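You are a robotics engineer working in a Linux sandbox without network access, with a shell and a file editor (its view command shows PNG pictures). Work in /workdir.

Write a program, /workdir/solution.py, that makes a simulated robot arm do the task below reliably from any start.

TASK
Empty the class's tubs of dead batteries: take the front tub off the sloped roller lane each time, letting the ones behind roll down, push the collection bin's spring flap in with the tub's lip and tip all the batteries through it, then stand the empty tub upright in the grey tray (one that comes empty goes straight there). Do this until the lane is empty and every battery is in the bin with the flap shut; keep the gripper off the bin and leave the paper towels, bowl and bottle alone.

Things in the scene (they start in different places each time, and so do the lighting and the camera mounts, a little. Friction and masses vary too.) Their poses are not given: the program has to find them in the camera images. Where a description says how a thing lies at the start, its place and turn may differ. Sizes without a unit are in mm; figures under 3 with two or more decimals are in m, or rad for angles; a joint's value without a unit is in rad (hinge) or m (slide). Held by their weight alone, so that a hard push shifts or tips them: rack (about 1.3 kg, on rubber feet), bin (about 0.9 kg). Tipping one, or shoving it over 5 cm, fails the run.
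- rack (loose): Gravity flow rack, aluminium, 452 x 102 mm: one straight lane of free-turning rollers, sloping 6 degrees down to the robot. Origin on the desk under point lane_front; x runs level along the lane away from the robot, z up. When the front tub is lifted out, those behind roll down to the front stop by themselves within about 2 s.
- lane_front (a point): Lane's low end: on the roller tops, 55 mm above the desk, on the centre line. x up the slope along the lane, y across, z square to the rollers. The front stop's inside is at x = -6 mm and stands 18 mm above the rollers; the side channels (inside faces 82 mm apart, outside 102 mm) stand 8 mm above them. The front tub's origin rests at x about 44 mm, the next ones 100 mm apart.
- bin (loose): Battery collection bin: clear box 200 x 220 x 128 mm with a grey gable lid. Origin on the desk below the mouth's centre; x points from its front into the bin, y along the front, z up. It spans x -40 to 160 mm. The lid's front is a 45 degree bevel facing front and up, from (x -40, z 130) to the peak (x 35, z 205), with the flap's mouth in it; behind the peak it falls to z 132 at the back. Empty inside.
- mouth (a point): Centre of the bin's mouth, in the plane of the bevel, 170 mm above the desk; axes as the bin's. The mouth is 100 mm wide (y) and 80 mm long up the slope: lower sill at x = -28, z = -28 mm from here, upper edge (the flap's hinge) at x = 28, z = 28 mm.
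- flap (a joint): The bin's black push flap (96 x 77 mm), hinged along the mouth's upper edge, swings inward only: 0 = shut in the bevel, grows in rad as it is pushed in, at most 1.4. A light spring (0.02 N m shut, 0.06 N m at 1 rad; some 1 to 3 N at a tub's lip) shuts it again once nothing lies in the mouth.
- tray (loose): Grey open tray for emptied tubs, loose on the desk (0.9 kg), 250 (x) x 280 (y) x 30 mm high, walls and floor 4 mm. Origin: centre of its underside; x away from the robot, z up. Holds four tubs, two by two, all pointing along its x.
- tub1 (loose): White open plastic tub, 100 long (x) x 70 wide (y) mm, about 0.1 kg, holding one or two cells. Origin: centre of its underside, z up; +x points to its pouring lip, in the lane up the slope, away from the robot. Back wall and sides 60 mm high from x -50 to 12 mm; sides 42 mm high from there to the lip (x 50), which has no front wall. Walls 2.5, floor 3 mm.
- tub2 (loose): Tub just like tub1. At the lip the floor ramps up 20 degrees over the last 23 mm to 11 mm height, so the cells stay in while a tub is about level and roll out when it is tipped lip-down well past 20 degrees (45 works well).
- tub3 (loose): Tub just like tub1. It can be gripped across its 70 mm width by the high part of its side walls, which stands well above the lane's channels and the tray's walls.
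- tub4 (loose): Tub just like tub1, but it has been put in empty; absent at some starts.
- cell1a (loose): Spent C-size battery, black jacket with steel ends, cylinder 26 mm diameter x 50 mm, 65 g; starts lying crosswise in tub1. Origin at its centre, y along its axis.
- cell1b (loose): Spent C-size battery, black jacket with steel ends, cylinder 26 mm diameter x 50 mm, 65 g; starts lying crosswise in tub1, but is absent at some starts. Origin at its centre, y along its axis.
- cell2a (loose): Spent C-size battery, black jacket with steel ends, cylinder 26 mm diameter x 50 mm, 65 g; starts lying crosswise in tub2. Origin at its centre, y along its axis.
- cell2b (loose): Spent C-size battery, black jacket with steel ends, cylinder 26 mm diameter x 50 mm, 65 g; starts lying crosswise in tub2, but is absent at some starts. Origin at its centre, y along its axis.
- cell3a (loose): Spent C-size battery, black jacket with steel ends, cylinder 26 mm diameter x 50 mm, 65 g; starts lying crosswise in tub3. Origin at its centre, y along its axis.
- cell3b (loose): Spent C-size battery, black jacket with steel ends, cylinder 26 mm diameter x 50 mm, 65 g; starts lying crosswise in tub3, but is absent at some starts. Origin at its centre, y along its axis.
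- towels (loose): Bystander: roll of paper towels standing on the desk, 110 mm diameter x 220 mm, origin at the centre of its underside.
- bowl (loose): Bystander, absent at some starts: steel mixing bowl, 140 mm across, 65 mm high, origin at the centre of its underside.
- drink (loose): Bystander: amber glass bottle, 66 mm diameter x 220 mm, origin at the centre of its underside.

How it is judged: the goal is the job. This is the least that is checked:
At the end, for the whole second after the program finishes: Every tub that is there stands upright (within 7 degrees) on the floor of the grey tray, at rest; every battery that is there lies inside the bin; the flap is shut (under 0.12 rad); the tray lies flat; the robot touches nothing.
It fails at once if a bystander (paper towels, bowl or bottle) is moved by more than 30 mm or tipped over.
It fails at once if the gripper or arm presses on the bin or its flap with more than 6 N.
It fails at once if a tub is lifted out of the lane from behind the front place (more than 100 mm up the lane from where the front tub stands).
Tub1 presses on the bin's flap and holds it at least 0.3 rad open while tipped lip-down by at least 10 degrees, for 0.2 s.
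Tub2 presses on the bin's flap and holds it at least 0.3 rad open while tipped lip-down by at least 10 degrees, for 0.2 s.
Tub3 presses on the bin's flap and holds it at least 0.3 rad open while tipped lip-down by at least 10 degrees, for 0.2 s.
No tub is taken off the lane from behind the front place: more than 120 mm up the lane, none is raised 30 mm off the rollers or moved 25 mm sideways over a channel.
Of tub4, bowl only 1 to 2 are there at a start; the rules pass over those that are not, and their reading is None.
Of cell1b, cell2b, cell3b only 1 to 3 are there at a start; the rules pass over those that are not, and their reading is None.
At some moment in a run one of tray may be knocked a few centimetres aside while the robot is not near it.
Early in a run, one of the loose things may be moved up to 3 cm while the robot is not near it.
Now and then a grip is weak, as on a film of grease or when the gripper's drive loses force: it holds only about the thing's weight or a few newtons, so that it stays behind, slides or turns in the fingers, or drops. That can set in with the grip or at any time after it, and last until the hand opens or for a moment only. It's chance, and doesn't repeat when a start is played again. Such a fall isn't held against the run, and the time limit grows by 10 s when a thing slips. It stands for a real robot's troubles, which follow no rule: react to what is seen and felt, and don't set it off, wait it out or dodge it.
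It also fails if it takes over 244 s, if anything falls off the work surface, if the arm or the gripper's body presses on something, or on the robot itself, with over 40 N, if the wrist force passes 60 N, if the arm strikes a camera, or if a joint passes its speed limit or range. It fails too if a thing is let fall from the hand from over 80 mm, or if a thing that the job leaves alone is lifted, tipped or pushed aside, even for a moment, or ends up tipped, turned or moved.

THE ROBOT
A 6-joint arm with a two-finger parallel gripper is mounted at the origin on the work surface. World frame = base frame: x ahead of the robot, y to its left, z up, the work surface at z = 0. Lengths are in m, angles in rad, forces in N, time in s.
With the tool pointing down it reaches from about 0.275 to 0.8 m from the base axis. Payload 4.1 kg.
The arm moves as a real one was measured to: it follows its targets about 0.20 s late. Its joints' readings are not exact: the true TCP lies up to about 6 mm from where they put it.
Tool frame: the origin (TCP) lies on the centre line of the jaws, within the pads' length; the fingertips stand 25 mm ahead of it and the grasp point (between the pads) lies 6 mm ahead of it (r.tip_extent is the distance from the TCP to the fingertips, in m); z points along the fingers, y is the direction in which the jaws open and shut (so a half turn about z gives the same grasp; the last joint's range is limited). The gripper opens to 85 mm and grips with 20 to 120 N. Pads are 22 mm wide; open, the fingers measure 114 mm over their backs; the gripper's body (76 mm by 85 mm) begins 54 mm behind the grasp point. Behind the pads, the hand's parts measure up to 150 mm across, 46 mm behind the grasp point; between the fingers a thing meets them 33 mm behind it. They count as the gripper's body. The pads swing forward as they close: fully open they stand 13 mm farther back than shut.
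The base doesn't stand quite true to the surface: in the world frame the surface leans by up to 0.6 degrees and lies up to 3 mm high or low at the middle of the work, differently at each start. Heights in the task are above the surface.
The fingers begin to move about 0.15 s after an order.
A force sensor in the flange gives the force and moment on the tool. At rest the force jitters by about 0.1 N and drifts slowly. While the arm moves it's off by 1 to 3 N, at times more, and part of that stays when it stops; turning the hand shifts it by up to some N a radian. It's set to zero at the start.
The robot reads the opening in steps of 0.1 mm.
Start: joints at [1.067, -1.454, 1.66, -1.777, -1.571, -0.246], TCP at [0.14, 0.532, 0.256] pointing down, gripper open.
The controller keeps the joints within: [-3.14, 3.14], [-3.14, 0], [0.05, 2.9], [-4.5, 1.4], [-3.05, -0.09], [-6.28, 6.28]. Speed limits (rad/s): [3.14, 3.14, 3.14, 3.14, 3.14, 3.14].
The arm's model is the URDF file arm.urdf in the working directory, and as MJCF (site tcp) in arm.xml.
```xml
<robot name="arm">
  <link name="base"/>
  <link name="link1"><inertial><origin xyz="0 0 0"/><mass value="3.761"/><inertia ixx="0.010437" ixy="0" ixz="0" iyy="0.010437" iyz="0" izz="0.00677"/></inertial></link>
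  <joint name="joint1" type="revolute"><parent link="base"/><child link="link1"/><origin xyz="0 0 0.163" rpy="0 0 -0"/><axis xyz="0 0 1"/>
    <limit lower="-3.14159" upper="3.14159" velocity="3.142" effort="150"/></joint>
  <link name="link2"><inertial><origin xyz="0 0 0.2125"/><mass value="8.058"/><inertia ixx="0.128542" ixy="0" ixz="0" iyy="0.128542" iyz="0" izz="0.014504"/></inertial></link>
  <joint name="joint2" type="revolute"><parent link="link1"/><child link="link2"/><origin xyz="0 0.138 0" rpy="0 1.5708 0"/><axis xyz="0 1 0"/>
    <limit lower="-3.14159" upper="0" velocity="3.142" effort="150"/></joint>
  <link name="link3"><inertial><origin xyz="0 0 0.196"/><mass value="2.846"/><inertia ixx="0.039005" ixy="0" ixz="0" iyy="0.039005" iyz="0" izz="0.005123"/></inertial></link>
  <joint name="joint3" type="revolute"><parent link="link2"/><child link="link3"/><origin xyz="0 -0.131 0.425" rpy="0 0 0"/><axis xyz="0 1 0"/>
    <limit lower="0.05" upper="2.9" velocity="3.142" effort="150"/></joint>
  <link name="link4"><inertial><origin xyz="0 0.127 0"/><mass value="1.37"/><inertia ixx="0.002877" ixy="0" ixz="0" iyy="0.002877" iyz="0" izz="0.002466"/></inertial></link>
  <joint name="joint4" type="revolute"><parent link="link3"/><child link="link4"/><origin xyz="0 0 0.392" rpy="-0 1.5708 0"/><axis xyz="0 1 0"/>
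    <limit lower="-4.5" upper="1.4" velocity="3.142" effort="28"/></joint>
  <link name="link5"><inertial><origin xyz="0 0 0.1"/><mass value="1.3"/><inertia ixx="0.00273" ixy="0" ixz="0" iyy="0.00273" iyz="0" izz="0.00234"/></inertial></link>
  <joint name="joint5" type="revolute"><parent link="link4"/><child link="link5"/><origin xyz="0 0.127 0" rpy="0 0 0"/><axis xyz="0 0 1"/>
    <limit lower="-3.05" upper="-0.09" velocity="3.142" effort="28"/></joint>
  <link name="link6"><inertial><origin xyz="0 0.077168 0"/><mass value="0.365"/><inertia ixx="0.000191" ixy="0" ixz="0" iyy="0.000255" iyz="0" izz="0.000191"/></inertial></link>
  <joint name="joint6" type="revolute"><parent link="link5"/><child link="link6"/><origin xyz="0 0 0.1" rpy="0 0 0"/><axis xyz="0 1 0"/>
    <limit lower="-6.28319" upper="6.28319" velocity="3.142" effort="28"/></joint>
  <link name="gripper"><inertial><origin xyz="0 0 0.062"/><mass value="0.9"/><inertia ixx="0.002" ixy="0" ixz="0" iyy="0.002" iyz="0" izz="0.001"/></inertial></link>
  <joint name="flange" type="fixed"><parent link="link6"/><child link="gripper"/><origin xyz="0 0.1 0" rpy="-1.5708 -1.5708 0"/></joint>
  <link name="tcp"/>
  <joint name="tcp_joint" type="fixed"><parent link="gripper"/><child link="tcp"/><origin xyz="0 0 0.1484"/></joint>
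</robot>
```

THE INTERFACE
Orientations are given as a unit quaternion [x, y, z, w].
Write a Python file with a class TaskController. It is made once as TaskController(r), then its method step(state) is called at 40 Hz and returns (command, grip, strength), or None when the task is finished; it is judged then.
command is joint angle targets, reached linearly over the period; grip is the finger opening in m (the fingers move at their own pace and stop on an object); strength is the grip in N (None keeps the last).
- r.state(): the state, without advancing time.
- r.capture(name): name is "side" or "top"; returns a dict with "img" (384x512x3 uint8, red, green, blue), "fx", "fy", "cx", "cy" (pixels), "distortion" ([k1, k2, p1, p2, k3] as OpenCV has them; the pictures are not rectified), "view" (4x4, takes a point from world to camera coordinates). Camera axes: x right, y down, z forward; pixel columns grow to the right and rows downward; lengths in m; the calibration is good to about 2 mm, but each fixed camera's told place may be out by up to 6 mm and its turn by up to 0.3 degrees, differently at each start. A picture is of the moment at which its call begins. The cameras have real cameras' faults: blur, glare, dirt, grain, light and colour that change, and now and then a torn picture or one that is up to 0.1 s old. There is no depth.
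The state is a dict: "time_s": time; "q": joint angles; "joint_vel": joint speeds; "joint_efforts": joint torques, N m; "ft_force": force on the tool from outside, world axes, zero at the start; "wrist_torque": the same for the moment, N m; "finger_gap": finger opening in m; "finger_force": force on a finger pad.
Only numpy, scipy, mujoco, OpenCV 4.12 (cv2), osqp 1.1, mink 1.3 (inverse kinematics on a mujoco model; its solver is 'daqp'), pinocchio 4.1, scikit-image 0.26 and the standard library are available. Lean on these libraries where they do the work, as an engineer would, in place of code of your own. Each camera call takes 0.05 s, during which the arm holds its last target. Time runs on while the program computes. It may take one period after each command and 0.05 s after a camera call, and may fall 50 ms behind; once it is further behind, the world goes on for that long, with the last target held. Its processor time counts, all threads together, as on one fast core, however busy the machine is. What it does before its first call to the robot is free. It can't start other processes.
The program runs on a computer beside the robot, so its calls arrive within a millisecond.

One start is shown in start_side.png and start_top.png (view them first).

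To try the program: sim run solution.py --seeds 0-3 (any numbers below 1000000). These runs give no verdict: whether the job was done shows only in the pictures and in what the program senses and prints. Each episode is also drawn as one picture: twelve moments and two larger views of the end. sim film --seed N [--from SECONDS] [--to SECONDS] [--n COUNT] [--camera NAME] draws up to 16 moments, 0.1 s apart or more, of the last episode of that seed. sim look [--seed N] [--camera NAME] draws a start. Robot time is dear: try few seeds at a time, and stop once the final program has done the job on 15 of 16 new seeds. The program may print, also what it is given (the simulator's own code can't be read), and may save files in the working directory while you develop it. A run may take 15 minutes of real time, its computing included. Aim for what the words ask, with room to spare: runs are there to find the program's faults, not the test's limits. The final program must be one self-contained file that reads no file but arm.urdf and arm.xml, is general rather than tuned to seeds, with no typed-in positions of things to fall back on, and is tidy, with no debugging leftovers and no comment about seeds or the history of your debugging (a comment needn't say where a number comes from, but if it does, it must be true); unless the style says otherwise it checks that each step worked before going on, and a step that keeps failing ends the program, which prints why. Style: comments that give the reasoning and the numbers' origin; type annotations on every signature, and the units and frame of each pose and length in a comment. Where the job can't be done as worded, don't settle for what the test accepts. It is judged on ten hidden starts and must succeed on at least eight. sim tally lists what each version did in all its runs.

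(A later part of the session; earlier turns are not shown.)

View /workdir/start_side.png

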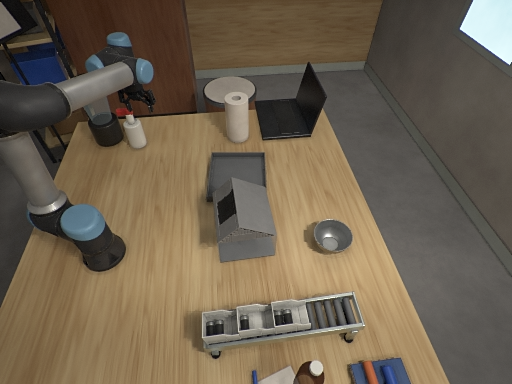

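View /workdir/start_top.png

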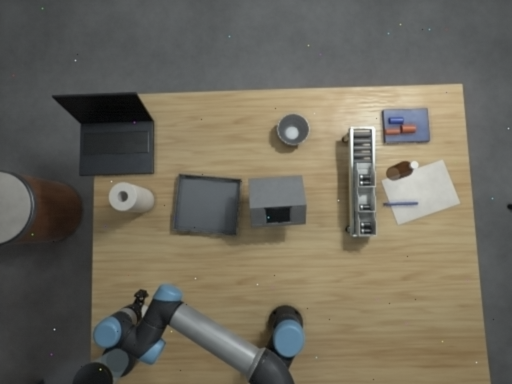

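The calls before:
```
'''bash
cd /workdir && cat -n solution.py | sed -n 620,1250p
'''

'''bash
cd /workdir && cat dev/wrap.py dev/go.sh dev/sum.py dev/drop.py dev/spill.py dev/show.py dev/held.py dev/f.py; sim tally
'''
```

```text
   620	ENTRY = lip_at(-6, -6, 0)
   621	TIPPING = [lip_at(-5, -14, 25), lip_at(-5, -16, 62)]
   622	POURING = lip_at(4, -16, 62)
   623	
   624	# Tub poses in the tray's frame, far row first: 12 mm between the rows, 15 mm to the end walls.
   625	SLOTS = [pose(x, y, TRAY_FLOOR) for x in (0.056, -0.056) for y in (0.060, -0.060)]
   626	# The ways a fallen tub can lie, in a frame on the desk under its middle.
   627	UPRIGHT = np.eye(4)
   628	RESTS = [UPRIGHT, pose(0, 0.030, 0.035, roll=90 * DEG), pose(0, -0.030, 0.035, roll=-90 * DEG),
   629	         pose(0.030, 0, 0.050, pitch=-90 * DEG), pose(z=0.060, roll=180 * DEG)]
   630	
   631	
   632	@dataclass(eq=False)
   633	class Stowed:
   634	    """A tub in the tray."""
   635	
   636	    place: Array  # its pose in the tray's frame
   637	    pours: int  # how often it has been tipped since cells last went in
   638	    loaded: bool = False  # known to hold cells, whatever the cameras say
   639	
   640	
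   641	@dataclass
   642	class Held:
   643	    """The tub in the hand."""
   644	
   645	    hold: Array  # the hand's pose in the tub's frame
   646	    origin: Array  # the hand's pose where it was gripped
   647	    loaded: bool
   648	    pours: int
   649	
   650	
   651	class TaskController:
   652	    """Looks at the scene, does the most pressing thing, and looks again, until nothing is left."""
   653	
   654	    def __init__(self, r: Any) -> None:
   655	        self.robot = r
   656	        self.arm = Arm()
   657	        self.job = self.run()
   658	        self.desk = 0.0  # world z of the desk at the rack, by the joints' readings
   659	        self.tub_count = self.in_lane = 0
   660	        self.empty_turn: int | None = None  # how many tubs come before the one put in empty
   661	        self.in_tray: list[Stowed] = []
   662	        self.held: Held | None = None
   663	        self.untidy = False  # a tub or cells may lie about
   664	        self.cells: list[Array] = []  # centres of spilt cells
   665	        self.cells_tried: list[Array] = []  # where the hand has been for one
   666	        self.gave_up_cell = False
   667	        self.last_hold = np.zeros(3)  # where the TCP was when something last went wrong
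   668	        self.bin_error = np.zeros(3)  # seen minus expected place of a tub held before the bin
   669	        self.last_offset: Array | None = None  # the same as last measured, slip or not
   670	
   671	    def step(self, state: dict[str, Any]) -> tuple[Array, float, float] | None:
   672	        self.arm.sense(state)
   673	        try:
   674	            next(self.job)
   675	        except StopIteration:
   676	            print("Done: the lane is empty, the tubs stand empty in the tray, the flap is shut.")
   677	            return None
   678	        except (Failure, Setback) as reason:
   679	            print(f"Stopped: {reason}.")
   680	            return None
   681	        return self.arm.target, self.arm.opening, self.arm.strength
   682	
   683	    def run(self) -> Steps:
   684	        yield from self.calibrate()
   685	        for setbacks in itertools.count():
   686	            try:
   687	                if setbacks:
   688	                    yield from self.recover()
   689	                while (yield from self.do_next()):
   690	                    pass
   691	                return
   692	            except Setback as reason:
   693	                if setbacks == MAX_SETBACKS:
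   694	                    raise Failure(f"too many setbacks, the last: {reason}") from None
   695	                print(f"{self.arm.state['time_s']:.0f} s: {reason}; trying again.")
   696	
   697	    def do_next(self) -> Steps:
   698	        """One piece of the job; False when there is none left."""
   699	        if self.untidy and (yield from self.tidy_up()):
   700	            return True
   701	        yield from self.travel(self.rack.pose @ pose(-0.07, 0, TRAVEL_HEIGHT))
   702	        views = self.look()
   703	        self.survey_tray(views, forget=True)
   704	        front = self.survey_lane(views)
   705	        if self.tub_missing():
   706	            self.untidy = True
   707	            return True
   708	        if self.in_lane and front is None:
   709	            raise Setback("no tub stands at the front stop")
   710	        for stowed in self.in_tray:
   711	            tub = self.tray.pose @ stowed.place
   712	            loaded = stowed.loaded or (stowed.pours < 2 and self.darkness(self.tray, views, tub) > 1.15)
   713	            in_the_way = self.in_lane and not any(
   714	                (abs(stowed.place - slot)[:2, 3] < (0.014, 0.025)).all()
   715	                and abs(stowed.place[1, 0]) < 0.2 for slot in SLOTS)
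   716	            if loaded or in_the_way:
   717	                yield from self.process(tub, loaded, stowed)
   718	                return True
   719	        if front is not None:
   720	            empty = (self.tub_count - self.in_lane == self.empty_turn
   721	                     and self.darkness(self.rack, views, front) < 1.15)
   722	            yield from self.process(front, not empty)
   723	            return True
   724	        self.final_check(views)
   725	        return False
   726	
   727	    # -- finding the fixtures
   728	
   729	    def capture(self, name: str) -> dict[str, Any]:
   730	        """A picture; in dim light, where the grain would blunt the edges, the mean of three."""
   731	        shot = self.robot.capture(name)
   732	        light = np.log(np.float32(shot["img"]) + 12).mean(2)
   733	        if np.median(abs(light - cv2.GaussianBlur(light, (0, 0), 1))) > 0.016:
   734	            more = [self.robot.capture(name)["img"] for _ in range(2)]
   735	            shot = {**shot, "img": np.mean([shot["img"], *more], 0)}
   736	        return shot
   737	
   738	    def look(self) -> list[View]:
   739	        return [View(self.capture(name)) for name in ("side", "top")]
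   740	
   741	    def blockers(self, but: Fixture | None = None) -> list[Array]:
   742	        """The arm's and the fixtures' solids, which can hide an edge."""
   743	        return self.arm.solids() + [
   744	            solid for thing in (self.rack, self.bin, self.tray) if thing is not but
   745	            for solid in thing.solids()]
   746	
   747	    def find_fixtures(self, views: list[View]) -> None:
   748	        """Search the arm's reach for the rack, bin and tray, which face the robot."""
   749	        found, solids = [], []
   750	        for name, shape in (("rack", loaded_rack(3)), ("bin", BIN), ("tray", TRAY)):
   751	            frame, score = fit(views, shape, pose(0.5), (0.26, 0.62, 0, 0, 0, 0.5),
   752	                               flat(0.01, 0.07), solids, tries=8)
   753	            trace(name, coords(frame) * 1000, score)
   754	            if score < FIXTURE_SCORE:
   755	                raise Failure(f"the {name} was not found")
   756	            found.append(Fixture(name, shape, frame))
   757	            solids = solids + found[-1].solids()
   758	        self.rack, self.bin, self.tray = found
   759	        # A row of tubs looks much the same one place further on.
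   760	        if fit(views[:1], TUB.part(TUB.is_rim), self.rack.pose @ lane_place(-1), flat(0.02, 0.08),
   761	               flat(0.004, 0.04), [])[1] > TUB_SCORE:
   762	            self.rack.pose = self.rack.pose @ pose(-0.1 * np.cos(6 * DEG))
   763	
   764	    def calibrate(self) -> Steps:
   765	        """Tie the cameras to the arm: together they can be out by more than the 7 mm that the
   766	        open fingers have to spare beside a tub."""
   767	        self.start_views, self.start_hand = self.look(), self.arm.hand()
   768	        self.find_fixtures(self.start_views)
   769	        side_shift = yield from self.show_fingers()
   770	        self.desk = yield from self.feel_desk()
   771	        # The side camera is now true at the rack; further off, both cameras have an equal say.
   772	        self.rack.reconcile(self.start_views, np.array([side_shift, np.zeros(3)]), self.desk, 0, [])
   773	        solids = self.rack.solids()
   774	        for thing in (self.bin, self.tray):
   775	            thing.reconcile(self.start_views, self.rack.shifts, self.desk, 0.5, solids)
   776	            solids = solids + thing.solids()
   777	        views = self.rack.local(self.start_views)
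   778	        fits = [self.tub_in_lane(views, index, []) for index in range(4)]
   779	        self.tub_count = self.in_lane = 3 + fits[3][1]
   780	        if self.tub_count == 4:  # the fourth tub of a start is an empty one
   781	            self.empty_turn = int(np.argmin([darkness_inside(views, tub, []) for tub, _ in fits]))
   782	
   783	    def show_fingers(self) -> Steps:
   784	        """How far (world) the side camera shows the open fingers from where the joints put them."""
   785	        # Broadside to the camera, near the base, and higher than anything on the desk.
   786	        yield from self.arm.move(pose(0.31, 0.25, 0.30, yaw=1.5), pose(0.28, -0.17, 0.28, yaw=1.9))
   787	        for _ in range(3):
   788	            side, hand = View(self.capture("side")), self.arm.hand()
   789	            seen, score = fit([side], OPEN_FINGERS, hand, flat(0.021, 0), flat(0.003, 0), [])
   790	            if score > TUB_SCORE:
   791	                sight = (hand[:3, 3] - side.eye) / norm(hand[:3, 3] - side.eye)
   792	                shift = (seen - hand)[:3, 3]
   793	                trace("fingers", shift * 1000, score)
   794	                return shift - sight * (shift @ sight)  # one picture says nothing about depth
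   795	            yield from self.arm.wait(0.5)
   796	        raise Failure("the side camera does not see the fingers")
   797	
   798	    def feel_desk(self) -> Steps:
   799	        """The desk's z before the lane. Its lean and height and the joints' errors add up to less
   800	        than 15 mm; at 6 mm/s the arm's lag presses the shut fingers on it with about 20 N."""
   801	        arm = self.arm
   802	        arm.opening = 0.0
   803	        spot = self.rack.pose @ pose(-0.1, 0, self.robot.tip_extent)
   804	        yield from arm.move(at_height(spot, 0.17), pose(z=0.015) @ spot, turn=2.0)
   805	        contact = yield from arm.feel(pose(z=-0.015) @ spot, speed=0.006)
   806	        if contact is None:
   807	            raise Failure("the fingers did not meet the desk")
   808	        yield from arm.move(at_height(spot, 0.1), settle=0)
   809	        arm.opening = OPEN
   810	        trace("desk", contact[2, 3] * 1000 - 25)
   811	        return contact[2, 3] - self.robot.tip_extent
   812	
   813	    # -- keeping track of the tubs
   814	
   815	    def tub_in_lane(self, views: list[View], index: int, solids: list[Array]) -> tuple[Array, bool]:
   816	        """The pose of the tub at this place in the lane, and whether there is one.
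   817	
   818	        Channels and rollers mimic a rim fairly well, so the rollers' stripes, where the plain front
   819	        half of a tub's floor would be, count against it: in the pictures that left over 0.3 for a
   820	        tub and about 0.1 at most for none."""
   821	        place = self.rack.pose @ lane_place(index)
   822	        tub, score = fit(views, TUB.part(TUB.is_rim), place, flat(0.008, 0.08), flat(0.004, 0.04),
   823	                         solids, tries=2)
   824	        floor = apply(place, lattice(np.arange(2, 44, 2), np.arange(-12, 21, 4), (8,)) * MM)
   825	        stripes = detrend(views[1].sample(views[1].light, floor).reshape(21, -1).mean(1)).std()
   826	        trace("place", index, score, stripes)
   827	        return tub, score - stripes > 0.22
   828	
   829	    def survey_lane(self, views: list[View]) -> Array | None:
   830	        """Update the rack's pose and the count of its tubs; the front tub's pose, if any."""
   831	        solids = self.arm.solids()
   832	        self.rack.shape = loaded_rack(max(self.in_lane - 1, 0))
   833	        self.rack.track(views, solids)
   834	        local = self.rack.local(views)
   835	        fits = [self.tub_in_lane(local, index, solids) for index in range(4)]
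   836	        present = [there for _, there in fits]
   837	        self.in_lane = min(sum(present), 4 - len(self.in_tray))
   838	        self.tub_count = max(self.tub_count, self.in_lane + len(self.in_tray))
   839	        self.rack.shape = loaded_rack(self.in_lane)
   840	        if not (self.in_lane and present[0]):
   841	            return None
   842	        # The sharper side camera, which was tied to the fingers, has the last word.
   843	        return polish(local[:1], TUB.part(TUB.is_rim), fits[0][0], flat(0.003, 0.02), solids)[0]
   844	
   845	    def tub_missing(self) -> bool:
   846	        return self.in_lane + len(self.in_tray) < self.tub_count
   847	
   848	    def stowed_bodies(self, but: Stowed | None = None) -> list[Array]:
   849	        return [self.tray.pose @ stowed.place @ TUB_BODY
   850	                for stowed in self.in_tray if stowed is not but]
   851	
   852	    def survey_tray(self, views: list[View], forget: bool) -> None:
   853	        """Update the poses of the tray and its tubs. With a clear view, `forget` those not seen."""
   854	        self.tray.track(views, self.blockers(but=self.tray) + self.stowed_bodies())
   855	        local, solids = self.tray.local(views), self.blockers()
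   856	        for stowed in list(self.in_tray):
   857	            tub, score = fit(local, TUB, self.tray.pose @ stowed.place, flat(0.024, 0.2),
   858	                             flat(0.004, 0.1), solids + self.stowed_bodies(but=stowed))
   859	            trace("in tray", coords(inv(self.tray.pose) @ tub) * 1000, score)
   860	            if score > (0.27 if forget else 0.36):
   861	                stowed.place = inv(self.tray.pose) @ tub
   862	            elif forget:
   863	                self.in_tray.remove(stowed)
   864	                self.last_hold = tub[:3, 3]
   865	
   866	    def darkness(self, near: Fixture, views: list[View], tub: Array) -> float:
   867	        value = darkness_inside(near.local(views), tub, self.arm.solids())
   868	        trace("darkness", value)
   869	        return value
   870	
   871	    def sight_held(self, views: list[View]) -> tuple[Array, Array]:
   872	        """Before the bin: the held tub's pose by the joints, and as the side camera sees it."""
   873	        expected = self.arm.hand() @ inv(self.held.hold)
   874	        side = [self.bin.local(views)[0].without(apply(self.bin.pose, BIN.points))]
   875	        step, solids = (0.004, 0, 0.004, 0, 0.1, 0), self.blockers()
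   876	        near, near_score = polish(side, TUB, pose(*self.bin_error) @ expected, step, solids)
   877	        far, far_score = fit(side, TUB, expected, (0.024, 0, 0.032, 0, 0.6, 0), step, solids)
   878	        # A slip is the rarer case, so it has to explain the picture clearly better.
   879	        seen, score = (far, far_score) if far_score > near_score + 0.05 else (near, near_score)
< truncated lines 261-390 >
...r @ POURING), speed=0.012, limit=6)
  1010	        yield from arm.wait(0.6)
  1011	        yield from arm.move(*map(self.before_bin, [*TIPPING[::-1], ENTRY, STAND_OFF]),
  1012	                            speed=0.11, turn=0.9)
  1013	        held.pours += 1
  1014	        views = self.look()
  1015	        expected, seen = self.sight_held(views)
  1016	        if (abs(coords(inv(expected) @ seen)[4]) > 7 * DEG
  1017	                or norm((seen - expected)[:3, 3] - offset) > 0.008):
  1018	            self.note_shift(expected, seen)
  1019	        held.loaded, arm.mind_weak_grip = False, True
  1020	        self.bin.track(views, self.blockers(but=self.bin))
  1021	
  1022	    def note_shift(self, expected: Array, seen: Array) -> NoReturn:
  1023	        self.held.hold = inv(seen) @ pose(*self.bin_error) @ expected @ self.held.hold
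  1024	        raise Setback("the tub has shifted in the fingers")
  1025	
  1026	    def footprint(self) -> Array:
  1027	        """The held tub and the opened hand, as points in the tub's frame."""
  1028	        return np.r_[TUB.points[::2], apply(self.held.hold, hand_points(OPEN))]
  1029	
  1030	    def free_slot(self) -> Array | None:
  1031	        """A pose in the tray for the held tub, nudged away from whatever has crept near it."""
  1032	        nudges = lattice(np.arange(-3, 4) * 0.003, np.arange(-2, 3) * 0.006, *[(0,)] * 4)
  1033	        holds = [self.held.hold] + [self.pouring_grasp()] * self.held.loaded
  1034	        for slot in SLOTS:
  1035	            if any(norm((stowed.place - slot)[:2, 3]) < 0.06 for stowed in self.in_tray):
  1036	                continue
  1037	            # Turned end for end, the hand leans away from the base when the tray is close to it.
  1038	            for turn in (np.eye(4), pose(yaw=np.pi)):
  1039	                tubs = self.tray.pose @ slot @ poses(nudges) @ turn
  1040	                room = clearance(carried(tubs, self.footprint()), self.obstacles())
  1041	                best = (room.clip(max=0.011) - 0.1 * norm(nudges, axis=1)).argmax()
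  1042	                if room[best] > 0.004 and all(self.arm.ease(tubs[best] @ h) > 0 for h in holds):
  1043	                    return tubs[best]
  1044	        return None
  1045	
  1046	    def stow(self) -> Steps:
  1047	        """Stand the held tub in the tray, which may have been knocked since it was last seen."""
  1048	        held = self.held
  1049	        yield from self.travel(self.raised(self.slot() @ held.hold))
  1050	        views = self.look()
  1051	        self.survey_tray(views, forget=False)
  1052	        # The rows have little room in x, so take out what the side camera sees of an error there.
  1053	        expected = self.arm.hand() @ inv(held.hold)
  1054	        seen, score = fit(self.tray.local(views)[:1], TUB, expected, (0.008, 0, 0.008, 0, 0, 0),
  1055	                          (0.004, 0, 0.004, 0, 0, 0), self.blockers())
  1056	        error = (seen - expected)[0, 3] if score > TUB_SCORE else 0.0
  1057	        trace("hover", (seen - expected)[:3, 3] * 1000, score)
  1058	        tub = self.slot()
  1059	        yield from self.put_down(pose(-error) @ tub @ held.hold, 0.013)
  1060	        self.in_tray.append(Stowed(inv(self.tray.pose) @ tub, held.pours, held.loaded))
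  1061	        yield from self.let_go()
  1062	
  1063	    def slot(self) -> Array:
  1064	        tub = self.free_slot()
  1065	        if tub is None:
  1066	            raise Setback("the tray has no room for the tub")
  1067	        return tub
  1068	
  1069	    def put_down(self, hand: Array, doubt: float) -> Steps:
  1070	        """Lower the held tub until it stands, which it should within `doubt` of the hand pose.
  1071	
  1072	        Each stage is slow enough to stay under the wrist's limit on what it might still meet."""
  1073	        arm = self.arm
  1074	        arm.mind_weak_grip = False
  1075	        yield from self.travel(self.raised(hand), pose(z=0.09) @ hand, settle=0)
  1076	        for height, speed in ((0.04, 0.11), (doubt, 0.035), (-0.012, 0.014)):
  1077	            contact = yield from arm.feel(pose(z=height) @ hand, speed=speed, limit=5, settle=0.05)
  1078	            if contact is not None:
  1079	                break
  1080	        # Without a contact, a weak grip has let the tub slide up between the fingers.
  1081	        trace("floor", np.nan if contact is None else (contact - hand)[2, 3] * 1000)
  1082	
  1083	    def let_go(self) -> Steps:
  1084	        self.held = None
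  1085	        yield from self.arm.release()
  1086	        yield from self.arm.move(pose(z=0.05) @ pose(*self.arm.aim), speed=0.15, settle=0)
  1087	
  1088	    # -- putting things right
  1089	
  1090	    def recover(self) -> Steps:
  1091	        """Get the hand empty and clear, standing a tub that is still in it somewhere safe."""
  1092	        arm, held = self.arm, self.held
  1093	        arm.mind_weak_grip = False
  1094	        if held:
  1095	            self.last_hold = arm.hand()[:3, 3]
  1096	        if held and arm.held_width and norm(self.last_hold - held.origin[:3, 3]) < 0.03:
  1097	            arm.halt(arm.state["q"])  # hardly lifted: put it back
  1098	            yield from arm.feel(held.origin, speed=0.014, limit=6)
  1099	        else:
  1100	            self.untidy |= held is not None
  1101	            yield from self.back_from_mouth()
  1102	            if held and arm.held_width:
  1103	                yield from self.put_down(self.nearest_free_spot() @ held.hold, 0.022)
  1104	                self.last_hold = arm.hand()[:3, 3]
  1105	        yield from self.let_go()
  1106	
  1107	    def back_from_mouth(self) -> Steps:
  1108	        """If the hand is at the bin's mouth, level it and draw it back the way it went in."""
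  1109	        here = inv(self.bin.pose) @ pose(*self.arm.aim)  # bin frame
  1110	        if self.held and abs(here[1, 3]) < 0.1 and here[0, 3] > -0.12 and here[2, 3] > 0.16:
  1111	            route = [self.before_bin(tub) for tub in (*TIPPING[::-1], ENTRY, STAND_OFF)]
  1112	            ahead = (inv(self.bin.pose) @ route)[:, 0, 3] > here[0, 3]
  1113	            yield from self.arm.move(*np.array(route)[~ahead], speed=0.08, turn=0.7)
  1114	
  1115	    def nearest_free_spot(self) -> Array:
  1116	        """A level pose for the held tub on bare desk or in the tray, as near as may be."""
  1117	        now = coords(self.arm.hand() @ inv(self.held.hold))
  1118	        offsets = np.arange(-0.3, 0.31, 0.02)
  1119	        rows = lattice(now[0] + offsets, now[1] + offsets, (self.desk,), (0,), (0,), (now[5],))
  1120	        tubs = poses(rows[np.argsort(norm(rows[:, :2] - now[:2], axis=1))])
  1121	        # Bare desk was as warm in colour at the start as the desk between base and fixtures.
  1122	        top = self.tray.local(self.start_views)[1]
  1123	        floor = carried(tubs, lattice((-0.07, 0, 0.07), (-0.07, 0, 0.07), (0,)))
  1124	        warmth = top.sample(top.warmth, floor)
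  1125	        tubs = tubs[warmth.min(1) > 0.6 * np.median(warmth)][:150]
  1126	        solids = [self.bin.pose @ BIN_BODY, self.tray.pose @ TRAY_BODY,
  1127	                  *(pose(*cell) @ CELL_BODY for cell in self.cells),
  1128	                  self.rack.pose @ FULL_RACK_BODY]
  1129	        tubs = tubs[clearance(carried(tubs, self.footprint()), solids) > 0.02]
  1130	        spots = list(itertools.islice(
  1131	            (tub for tub in tubs if self.arm.ease(tub @ self.held.hold) > 0), 1))
  1132	        slot = self.free_slot()
  1133	        spots += [] if slot is None else [slot]
  1134	        if not spots:
  1135	            raise Failure("there is nowhere to put the tub down")
  1136	        return min(spots, key=lambda tub: norm(tub[:2, 3] - now[:2]))
  1137	
  1138	    def tidy_up(self) -> Steps:
  1139	        """Look for a missing tub and spilt cells from where the arm started, which hides least and
  1140	        casts the same shadows as in the first pictures. Deal with one; False if none can be."""
  1141	        gate = pose(0.29, 0.25, 0.28)  # between there and the work, above everything
  1142	        yield from self.travel(gate, self.start_hand)
  1143	        try:
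  1144	            views = self.look()
  1145	            self.bin.track(views, self.blockers(but=self.bin))
  1146	            self.survey_tray(views, forget=True)
  1147	            self.survey_lane(views)
  1148	            stray = self.find_stray(views) if self.tub_missing() else None
  1149	        finally:
  1150	            yield from self.arm.move(gate, settle=0)
  1151	        solids = self.blockers(but=self.tray) + self.stowed_bodies() + [
  1152	            self.bin.pose @ BIN_BODY, self.rack.pose @ FULL_RACK_BODY,
  1153	            *([] if stray is None else [stray @ TUB_BODY])]
  1154	        cells = find_cells(self.tray.local(views), self.start_views, self.desk, solids)
  1155	        # What has twice not been there to pick up is given up on; it may well be a shadow.
  1156	        self.cells = [cell for cell in cells
  1157	                      if sum(norm(cell - tried) < 0.015 for tried in self.cells_tried) < 2]
  1158	        self.gave_up_cell = len(self.cells) < len(cells)
  1159	        self.untidy = bool(self.cells)
  1160	        if stray is not None:
  1161	            if stray[2, 2] < 0.7:
  1162	                raise Failure("a tub has fallen over")
  1163	            self.untidy = True
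  1164	            loaded = darkness_inside(self.tray.local(views), stray, []) > 0.9
  1165	            yield from self.process(stray, loaded)
  1166	            self.untidy = bool(self.cells)
  1167	            return True
  1168	        if self.cells and self.in_tray:
  1169	            self.cells_tried.append(self.cells[0])
  1170	            yield from self.gather(self.cells.pop(0))
  1171	            return True
  1172	        return False
  1173	
  1174	    def find_stray(self, views: list[View]) -> Array:
  1175	        """The pose of a tub near where the hand last held one, however it lies."""
  1176	        near = min((self.rack, self.bin, self.tray),
  1177	                   key=lambda thing: norm(thing.pose[:2, 3] - self.last_hold[:2]))
  1178	        local = near.local(views)
  1179	        known = self.stowed_bodies() + [self.rack.pose @ lane_place(index) @ TUB_BODY
  1180	                                        for index in range(self.in_lane)]
  1181	        solids = self.blockers() + self.stowed_bodies()
  1182	        taken = [self.bin.pose @ BIN_BODY, self.rack.pose @ RACK_BODY, *known]
  1183	
  1184	        def search(reach: float, heights: Numbers, turns: Array, step: Numbers) -> tuple[Array, float]:
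  1185	            offsets = np.arange(-reach, reach + 0.001, 0.01)
  1186	            spots = lattice(offsets, offsets, heights) + (*self.last_hold[:2], self.desk)
  1187	            spots = spots[clearance(spots[:, None] + (0, 0, 0.03), taken) > 0.015]
  1188	            frames = np.repeat(turns[:, None], len(spots), 1)
  1189	            frames[..., :3, 3] += spots
  1190	            scores = [agreement(local, [view.visible(TUB, group[len(group) // 2], [])
  1191	                                        .part(slice(None, None, 2)) for view in local], group, True)
  1192	                      for group in frames]
  1193	            result = best_of(local, TUB, frames.reshape(-1, 4, 4), np.concatenate(scores), step,
  1194	                             solids, tries=6)
  1195	            trace("stray", result[0][:3, 3] * 1000, result[0][:3, 0] * 100, result[0][2, 2], result[1])
  1196	            return result
  1197	
  1198	        yaws = poses(lattice(*[(0,)] * 5, np.arange(0, 360, 15) * DEG))
  1199	        results = []
  1200	        for rest in RESTS:
  1201	            up = abs(rest[2, :3]).round()  # the tub's axis that is vertical
  1202	            results.append(search(0.24, (0,), yaws @ rest, np.r_[0.006 * (1 - up), 0.13 * up]))
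  1203	        if max(score for _, score in results) < 0.45:  # then it may lean on something
  1204	            tilts = poses(lattice((0,), (0,), (0,), (-0.3, 0, 0.3), np.arange(-2, 3) * 0.2,
  1205	                                  np.arange(-2, 3) * 0.2))
  1206	            results.append(search(0.08, np.arange(0.01, 0.15, 0.01), tilts,
  1207	                                  (0.006, 0.006, 0.006, 0.15, 0.1, 0.1)))
  1208	        tub, score = max(results, key=lambda result: result[1])
  1209	        if score < TUB_SCORE:
  1210	            raise Setback("a tub is missing")
  1211	        return tub
  1212	
  1213	    def gather(self, cell: Array) -> Steps:
  1214	        """Put a spilt cell into a tub in the tray, from which it goes to the bin like the rest."""
  1215	        arm = self.arm
  1216	        in_tray = clearance(cell[None], [self.tray.pose @ TRAY_BODY]) < 0
  1217	        # Fingertips 5 mm over the floor when shut. The jaws open wider than the cell is long, turn
  1218	        # it square as they close, and may lean and stand off to keep clear of a wall.
  1219	        centre = pose(*cell[:2], self.desk + TRAY_FLOOR * in_tray + 0.030)
  1220	        hands = np.array([centre @ pose(yaw=yaw * DEG) @ pose(-0.01 * np.sign(lean), pitch=-lean * DEG)
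  1221	                          for lean in (0, 25, -25, 40, -40) for yaw in np.arange(-90, 90, 15)])
  1222	        points = carried(hands, hand_points(0.072))
  1223	        room = clearance(points, self.obstacles() + [self.rack.pose @ FULL_RACK_BODY])
  1224	        for hand, gap in sorted(zip(hands, room.clip(max=0.008)), key=lambda option: -option[1]):
  1225	            if gap > -0.004 and arm.ease(hand) > 0:
  1226	                break
  1227	        else:
  1228	            raise Setback("the hand cannot get at a spilt cell")
  1229	        trace("gather", coords(hand) * 1000, gap * 1000)
  1230	        arm.opening = 0.072
  1231	        yield from self.travel(self.raised(hand), pose(z=0.03) @ hand)
  1232	        yield from arm.feel(hand, speed=0.01)
  1233	        yield from arm.grip(0.022, 0.058)
  1234	        arm.mind_weak_grip = False
  1235	        # Held across, it is let go crosswise inside the tub; otherwise the fingers stay above it.
  1236	        stowed = max(self.in_tray, key=lambda stowed: stowed.loaded)
  1237	        across = arm.held_width < 0.04
  1238	        over = self.tray.pose @ stowed.place @ pose(-0.008, 0, 0.055 if across else 0.085)
  1239	        over = min((over @ pose(yaw=(90 * across + flip) * DEG) for flip in (0, 180)),
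  1240	                   key=lambda frame: abs(coords(frame)[5] - arm.aim[5]))
  1241	        yield from arm.move(pose(z=0.03) @ hand, speed=0.08, settle=0)
  1242	        yield from self.travel(self.raised(over), pose(z=0.04) @ over)
  1243	        yield from arm.feel(over, speed=0.02)
  1244	        yield from arm.release(arm.held_width + 0.012)
  1245	        stowed.loaded, stowed.pours = True, 0
  1246	        yield from arm.move(self.raised(over), settle=0)
```

```text

# ---- development wrapper
import pickle as _pk, hashlib as _hl, os as _os
np.set_printoptions(suppress=True, precision=1, linewidth=200)
_Base = TaskController
class TaskController(_Base):
    def capture(s, n):
        d = super().capture(n); d = {**d, 'img': np.uint8(d['img'])}; s.o = s
        if s.o.f is None:
            h = _hl.md5(np.asarray(d['view']).tobytes() + _os.urandom(4)).hexdigest()[:6]; print('id', h)
            s.o.f = open(f'/workdir/data/run_{h}.pkl', 'wb', buffering=0)
        s.o.f.write(_pk.dumps(('pic', n, d, s.o.arm.state, {k: v for k, v in vars(s.o).items() if k in ('desk','bin_error','in_lane','tub_count','last_hold')}|{'in_tray':[vars(t) for t in s.o.in_tray],'held':s.o.held and vars(s.o.held)}, {k:(getattr(s.o,k).pose,getattr(s.o,k).shifts) for k in ('rack','bin','tray') if hasattr(s.o,k)})))
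        return d
    def __init__(s, r):
        global trace
        s.f = None; super().__init__(r)
        def trace(*w):
            fmt = lambda a: a if isinstance(a, str) else ('[' + ' '.join('%.1f' % x for x in a if x != 0) + ']' if np.ndim(a) else '%.2f' % a)
            if s.f: s.f.write(_pk.dumps(('txt', '%.1f ' % s.arm.state['time_s'] + ' '.join(map(fmt, w)))))
    def step(s, st): return s._step(st)
    def _step(s, st):
        o = super().step(st)
        if s.f: s.f.write(_pk.dumps(('st', s.arm.state, s.arm.aim, s.arm.opening, s.arm.held_width)))
        return o
#!/bin/bash
# usage: go.sh seeds [extra.py]
cd /workdir; cat solution.py dev/wrap.py $2 > dev/try.py; sim run dev/try.py --seeds $1 | tee /tmp/last.txt
import sys,re; sys.path.insert(0,'dev')
from lib import *
import numpy as np
for h in sys.argv[1:]:
    L=load(h); T=[r[1] for r in L if r[0]=='txt']; print('==',h)
    g=lambda k:[t.split(' ',1)[1][len(k):].strip() for t in T if t.split(' ',1)[1].startswith(k)]
    print(' fingers',g('fingers'),'desk',g('desk'),'floor',g('floor'),'flap',g('flap'))
    print(' held',' | '.join(g('held'))); print(' bin',' | '.join(g('bin')[2:])); print(' hover',' | '.join(g('hover'))); m=sorted(float(x.split()[1])-float(x.split()[2]) for x in g('place')); print(' lane margin',[round(x,2) for x in m if .08<x<.33])
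    print(' tray',' | '.join(g('in tray')[-4:]),'minscore',min([x[-4:] for x in g('in tray')]+['9']),'dark',' '.join(g('darkness')[-5:]))
    for t in T:
        if re.search('stray|cell|gather',t): print('  ',t)
    # fault injection: let the first tub go for a moment, some time after it was gripped
    def pick(s, *a):
        s._n = getattr(s, '_n', 0) + 1
        yield from super().pick(*a)
    def step(s, st):
        o = s._step(st)
        if o is None: return o
        if s.held and getattr(s, '_n', 0) == 1 and not hasattr(s, '_t'):
            s._t = st['time_s'] + DELAYS[int(np.round(s.bin.pose[0, 3] * 1e4)) % len(DELAYS)]; print('drop after', round(s._t - st['time_s'], 1))
        if hasattr(s, '_t') and 0 < st['time_s'] - s._t < 0.4: return o[0], 0.078, o[2]
        return o
DELAYS=[1.0,1.6,2.3,3.5,4.5]
    def do_next(s):
        # data collection only: spill cells on the desk and in the tray, lay tubs down in odd ways
        arm=s.arm; rng=np.random.default_rng()
        for k in range(3):
            yield from s.travel(s.rack.pose @ pose(-0.07, 0, TRAVEL_HEIGHT))
            v=s.look(); s.survey_tray(v,False); front=s.survey_lane(v); yield from s.pick(front,grasp(15*DEG),True,None); arm.mind_weak_grip=False
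            h=s.held.hold
            if k==0: at=s.tray.pose@pose(-.0,rng.uniform(-.03,.03),.02,yaw=rng.uniform(-.3,.3))
            else: at=(s.bin.pose@pose(-.13,.0,.016,yaw=rng.choice([-1.,1.])) if k==1 else s.rack.pose@pose(-.06,.13,.016,yaw=rng.uniform(-1.6,-1.0)))
            lip=lambda p: at@pose(pitch=p*DEG)@pose(-.05,0,0)@h
            try:
                yield from s.travel(s.raised(lip(0)),pose(z=.025)@lip(0)); yield from arm.move(pose(z=.025)@lip(12),lip(24),turn=.35); yield from arm.wait(.8); yield from arm.move(pose(z=.06)@lip(0),s.raised(lip(0)))
            except Setback as e: print(e)
            if k==2:
                b=pose(.24,-.45,s.desk); t=b@pose(z=.03,roll=rng.choice([-1,1])*.85)
                yield from s.travel(s.raised(b@h),pose(z=.04)@t@h); yield from arm.feel(pose(z=-.015)@t@h,speed=.015)
                s.held=None; yield from arm.release(); yield from arm.move(pose(*arm.aim)@pose(z=.09),speed=.1); s.last_hold=b[:3,3]
            else:
                b=pose(.14+.14*k,-.56,s.desk); s.held.loaded=False
                if k==0: yield from s.stow()
                else:
                    t=s.tray.pose@pose(.056,-.06,.004); yield from s.put_down(t@h,.013); yield from s.let_go(); s.in_tray.append(Stowed(inv(s.tray.pose)@t,1))
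            yield from s.travel(pose(0.29, 0.25, 0.28), s.start_hand); v=s.look(); s.survey_tray(v,False); trace('DATA'); yield from arm.move(pose(0.29, 0.25, 0.28))
        return False
import sys; sys.path.insert(0,'dev')
from lib import *
ims=[]
for a in sys.argv[1:]:
    h,ts=a.split(':'); P=[r for r in load(h) if r[0]=='pic']
    for t in ts.split(','):
        for n in('side','top'):
            p=min((p for p in P if p[1]==n),key=lambda p:abs(p[3]['time_s']-float(t)))
            im=p[2]['img'][...,::-1]; im=im[70:370,100:400] if n=='side' else im[60:360,100:400]
            im=cv2.resize(im,None,fx=1.7,fy=1.7,interpolation=cv2.INTER_CUBIC); cv2.putText(im,'%s %.1f'%(h,p[3]['time_s']),(5,20),0,.6,(0,0,255),2); ims.append(im)
sheet(ims,4)
import sys,glob,os; sys.path.insert(0,'dev')
from lib import *; import solution as S; from solution import *
def cases(h,key='held'):
    L=load(h); pics=[]
    for r in L:
        if r[0]=='pic': pics.append(r)
        if r[0]=='txt' and key in r[1]: yield r[1],pics[-2:]
def ctl(p):
    c=TaskController(None); c.arm.sense(p[3]); vars(c).update(p[4]); c.in_tray=[Stowed(**t) if isinstance(t,dict) else Stowed(t,1) for t in c.in_tray]; c.held=Held(**c.held) if c.held else None
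    for k,sh in (('rack',loaded_rack(3)),('bin',BIN),('tray',TRAY)): setattr(c,k,Fixture(k,sh,*p[5][k]))
    return c
if __name__=='__main__':
  ims=[]
  for a in sys.argv[1:]:
    h,idx=a.split(':'); C=list(cases(h))
    for i in idx.split(','):
        t,ps=C[int(i)]; c=ctl(ps[0]); V=c.bin.local([View(p[2]) for p in ps]); e=pose(*c.bin_error)@c.arm.hand()@inv(c.hold)
        for p,v in zip(ps,V): ims.append(crop(p[2],v,e[:3,3],22,7,apply(e,v.visible(TUB,e,c.blockers()).points),h[:3]+' '+t.replace('held','')[:24]))
  sheet(ims,6)
import sys; sys.path.insert(0,'dev')
from lib import *
np.set_printoptions(suppress=True,precision=2,linewidth=170)
h,a,b,n=sys.argv[1],*map(float,sys.argv[2:5]); i=0
for r in load(h):
    if r[0]=='st' and a<=r[1]['time_s']<=b:
        s=r[1]
        if i%int(n)==0: print('%.2f'%s['time_s'],(r[2][:3]*1000).round(),np.degrees(r[2][4:]).round(),s['ft_force'].round(1),s['wrist_torque'],(s['finger_gap']*1000).round(1),s['finger_force'].round(1))
        i+=1
version 1, dev/grab.py: 6 runs, on seeds 0-5; peak wrist force 0 N, highest fall 0 mm, largest shift of a thing to be left alone 0 mm
version 2, dev/grab.py: 14 runs, on seeds 6-19; peak wrist force 0 N, highest fall 0 mm, largest shift of a thing to be left alone 0 mm
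version 3, dev/probe.py: 1 runs, on seeds 2; peak wrist force 30 N, highest fall 109 mm, largest shift of a thing to be left alone 0 mm
version 4, dev/probe2.py: 4 runs, on seeds 0-3; peak wrist force 1 N, highest fall 0 mm, largest shift of a thing to be left alone 0 mm
version 5, dev/try.py: 4 runs, on seeds 0-3; peak wrist force 27 N, highest fall 0 mm, largest shift of a thing to be left alone 0 mm
version 6, dev/try.py: 4 runs, on seeds 0-3; peak wrist force 30 N, highest fall 103 mm, largest shift of a thing to be left alone 0 mm
version 7, dev/try.py: 4 runs, on seeds 4-7; peak wrist force 65 N, highest fall 112 mm, largest shift of a thing to be left alone 0 mm
version 8, dev/try.py: 4 runs, on seeds 8-11; peak wrist force 32 N, highest fall 35 mm, largest shift of a thing to be left alone 0 mm
version 9, dev/try.py: 4 runs, on seeds 12-15; peak wrist force 29 N, highest fall 616 mm, largest shift of a thing to be left alone 0 mm
The program as it stands hasn't run.
```

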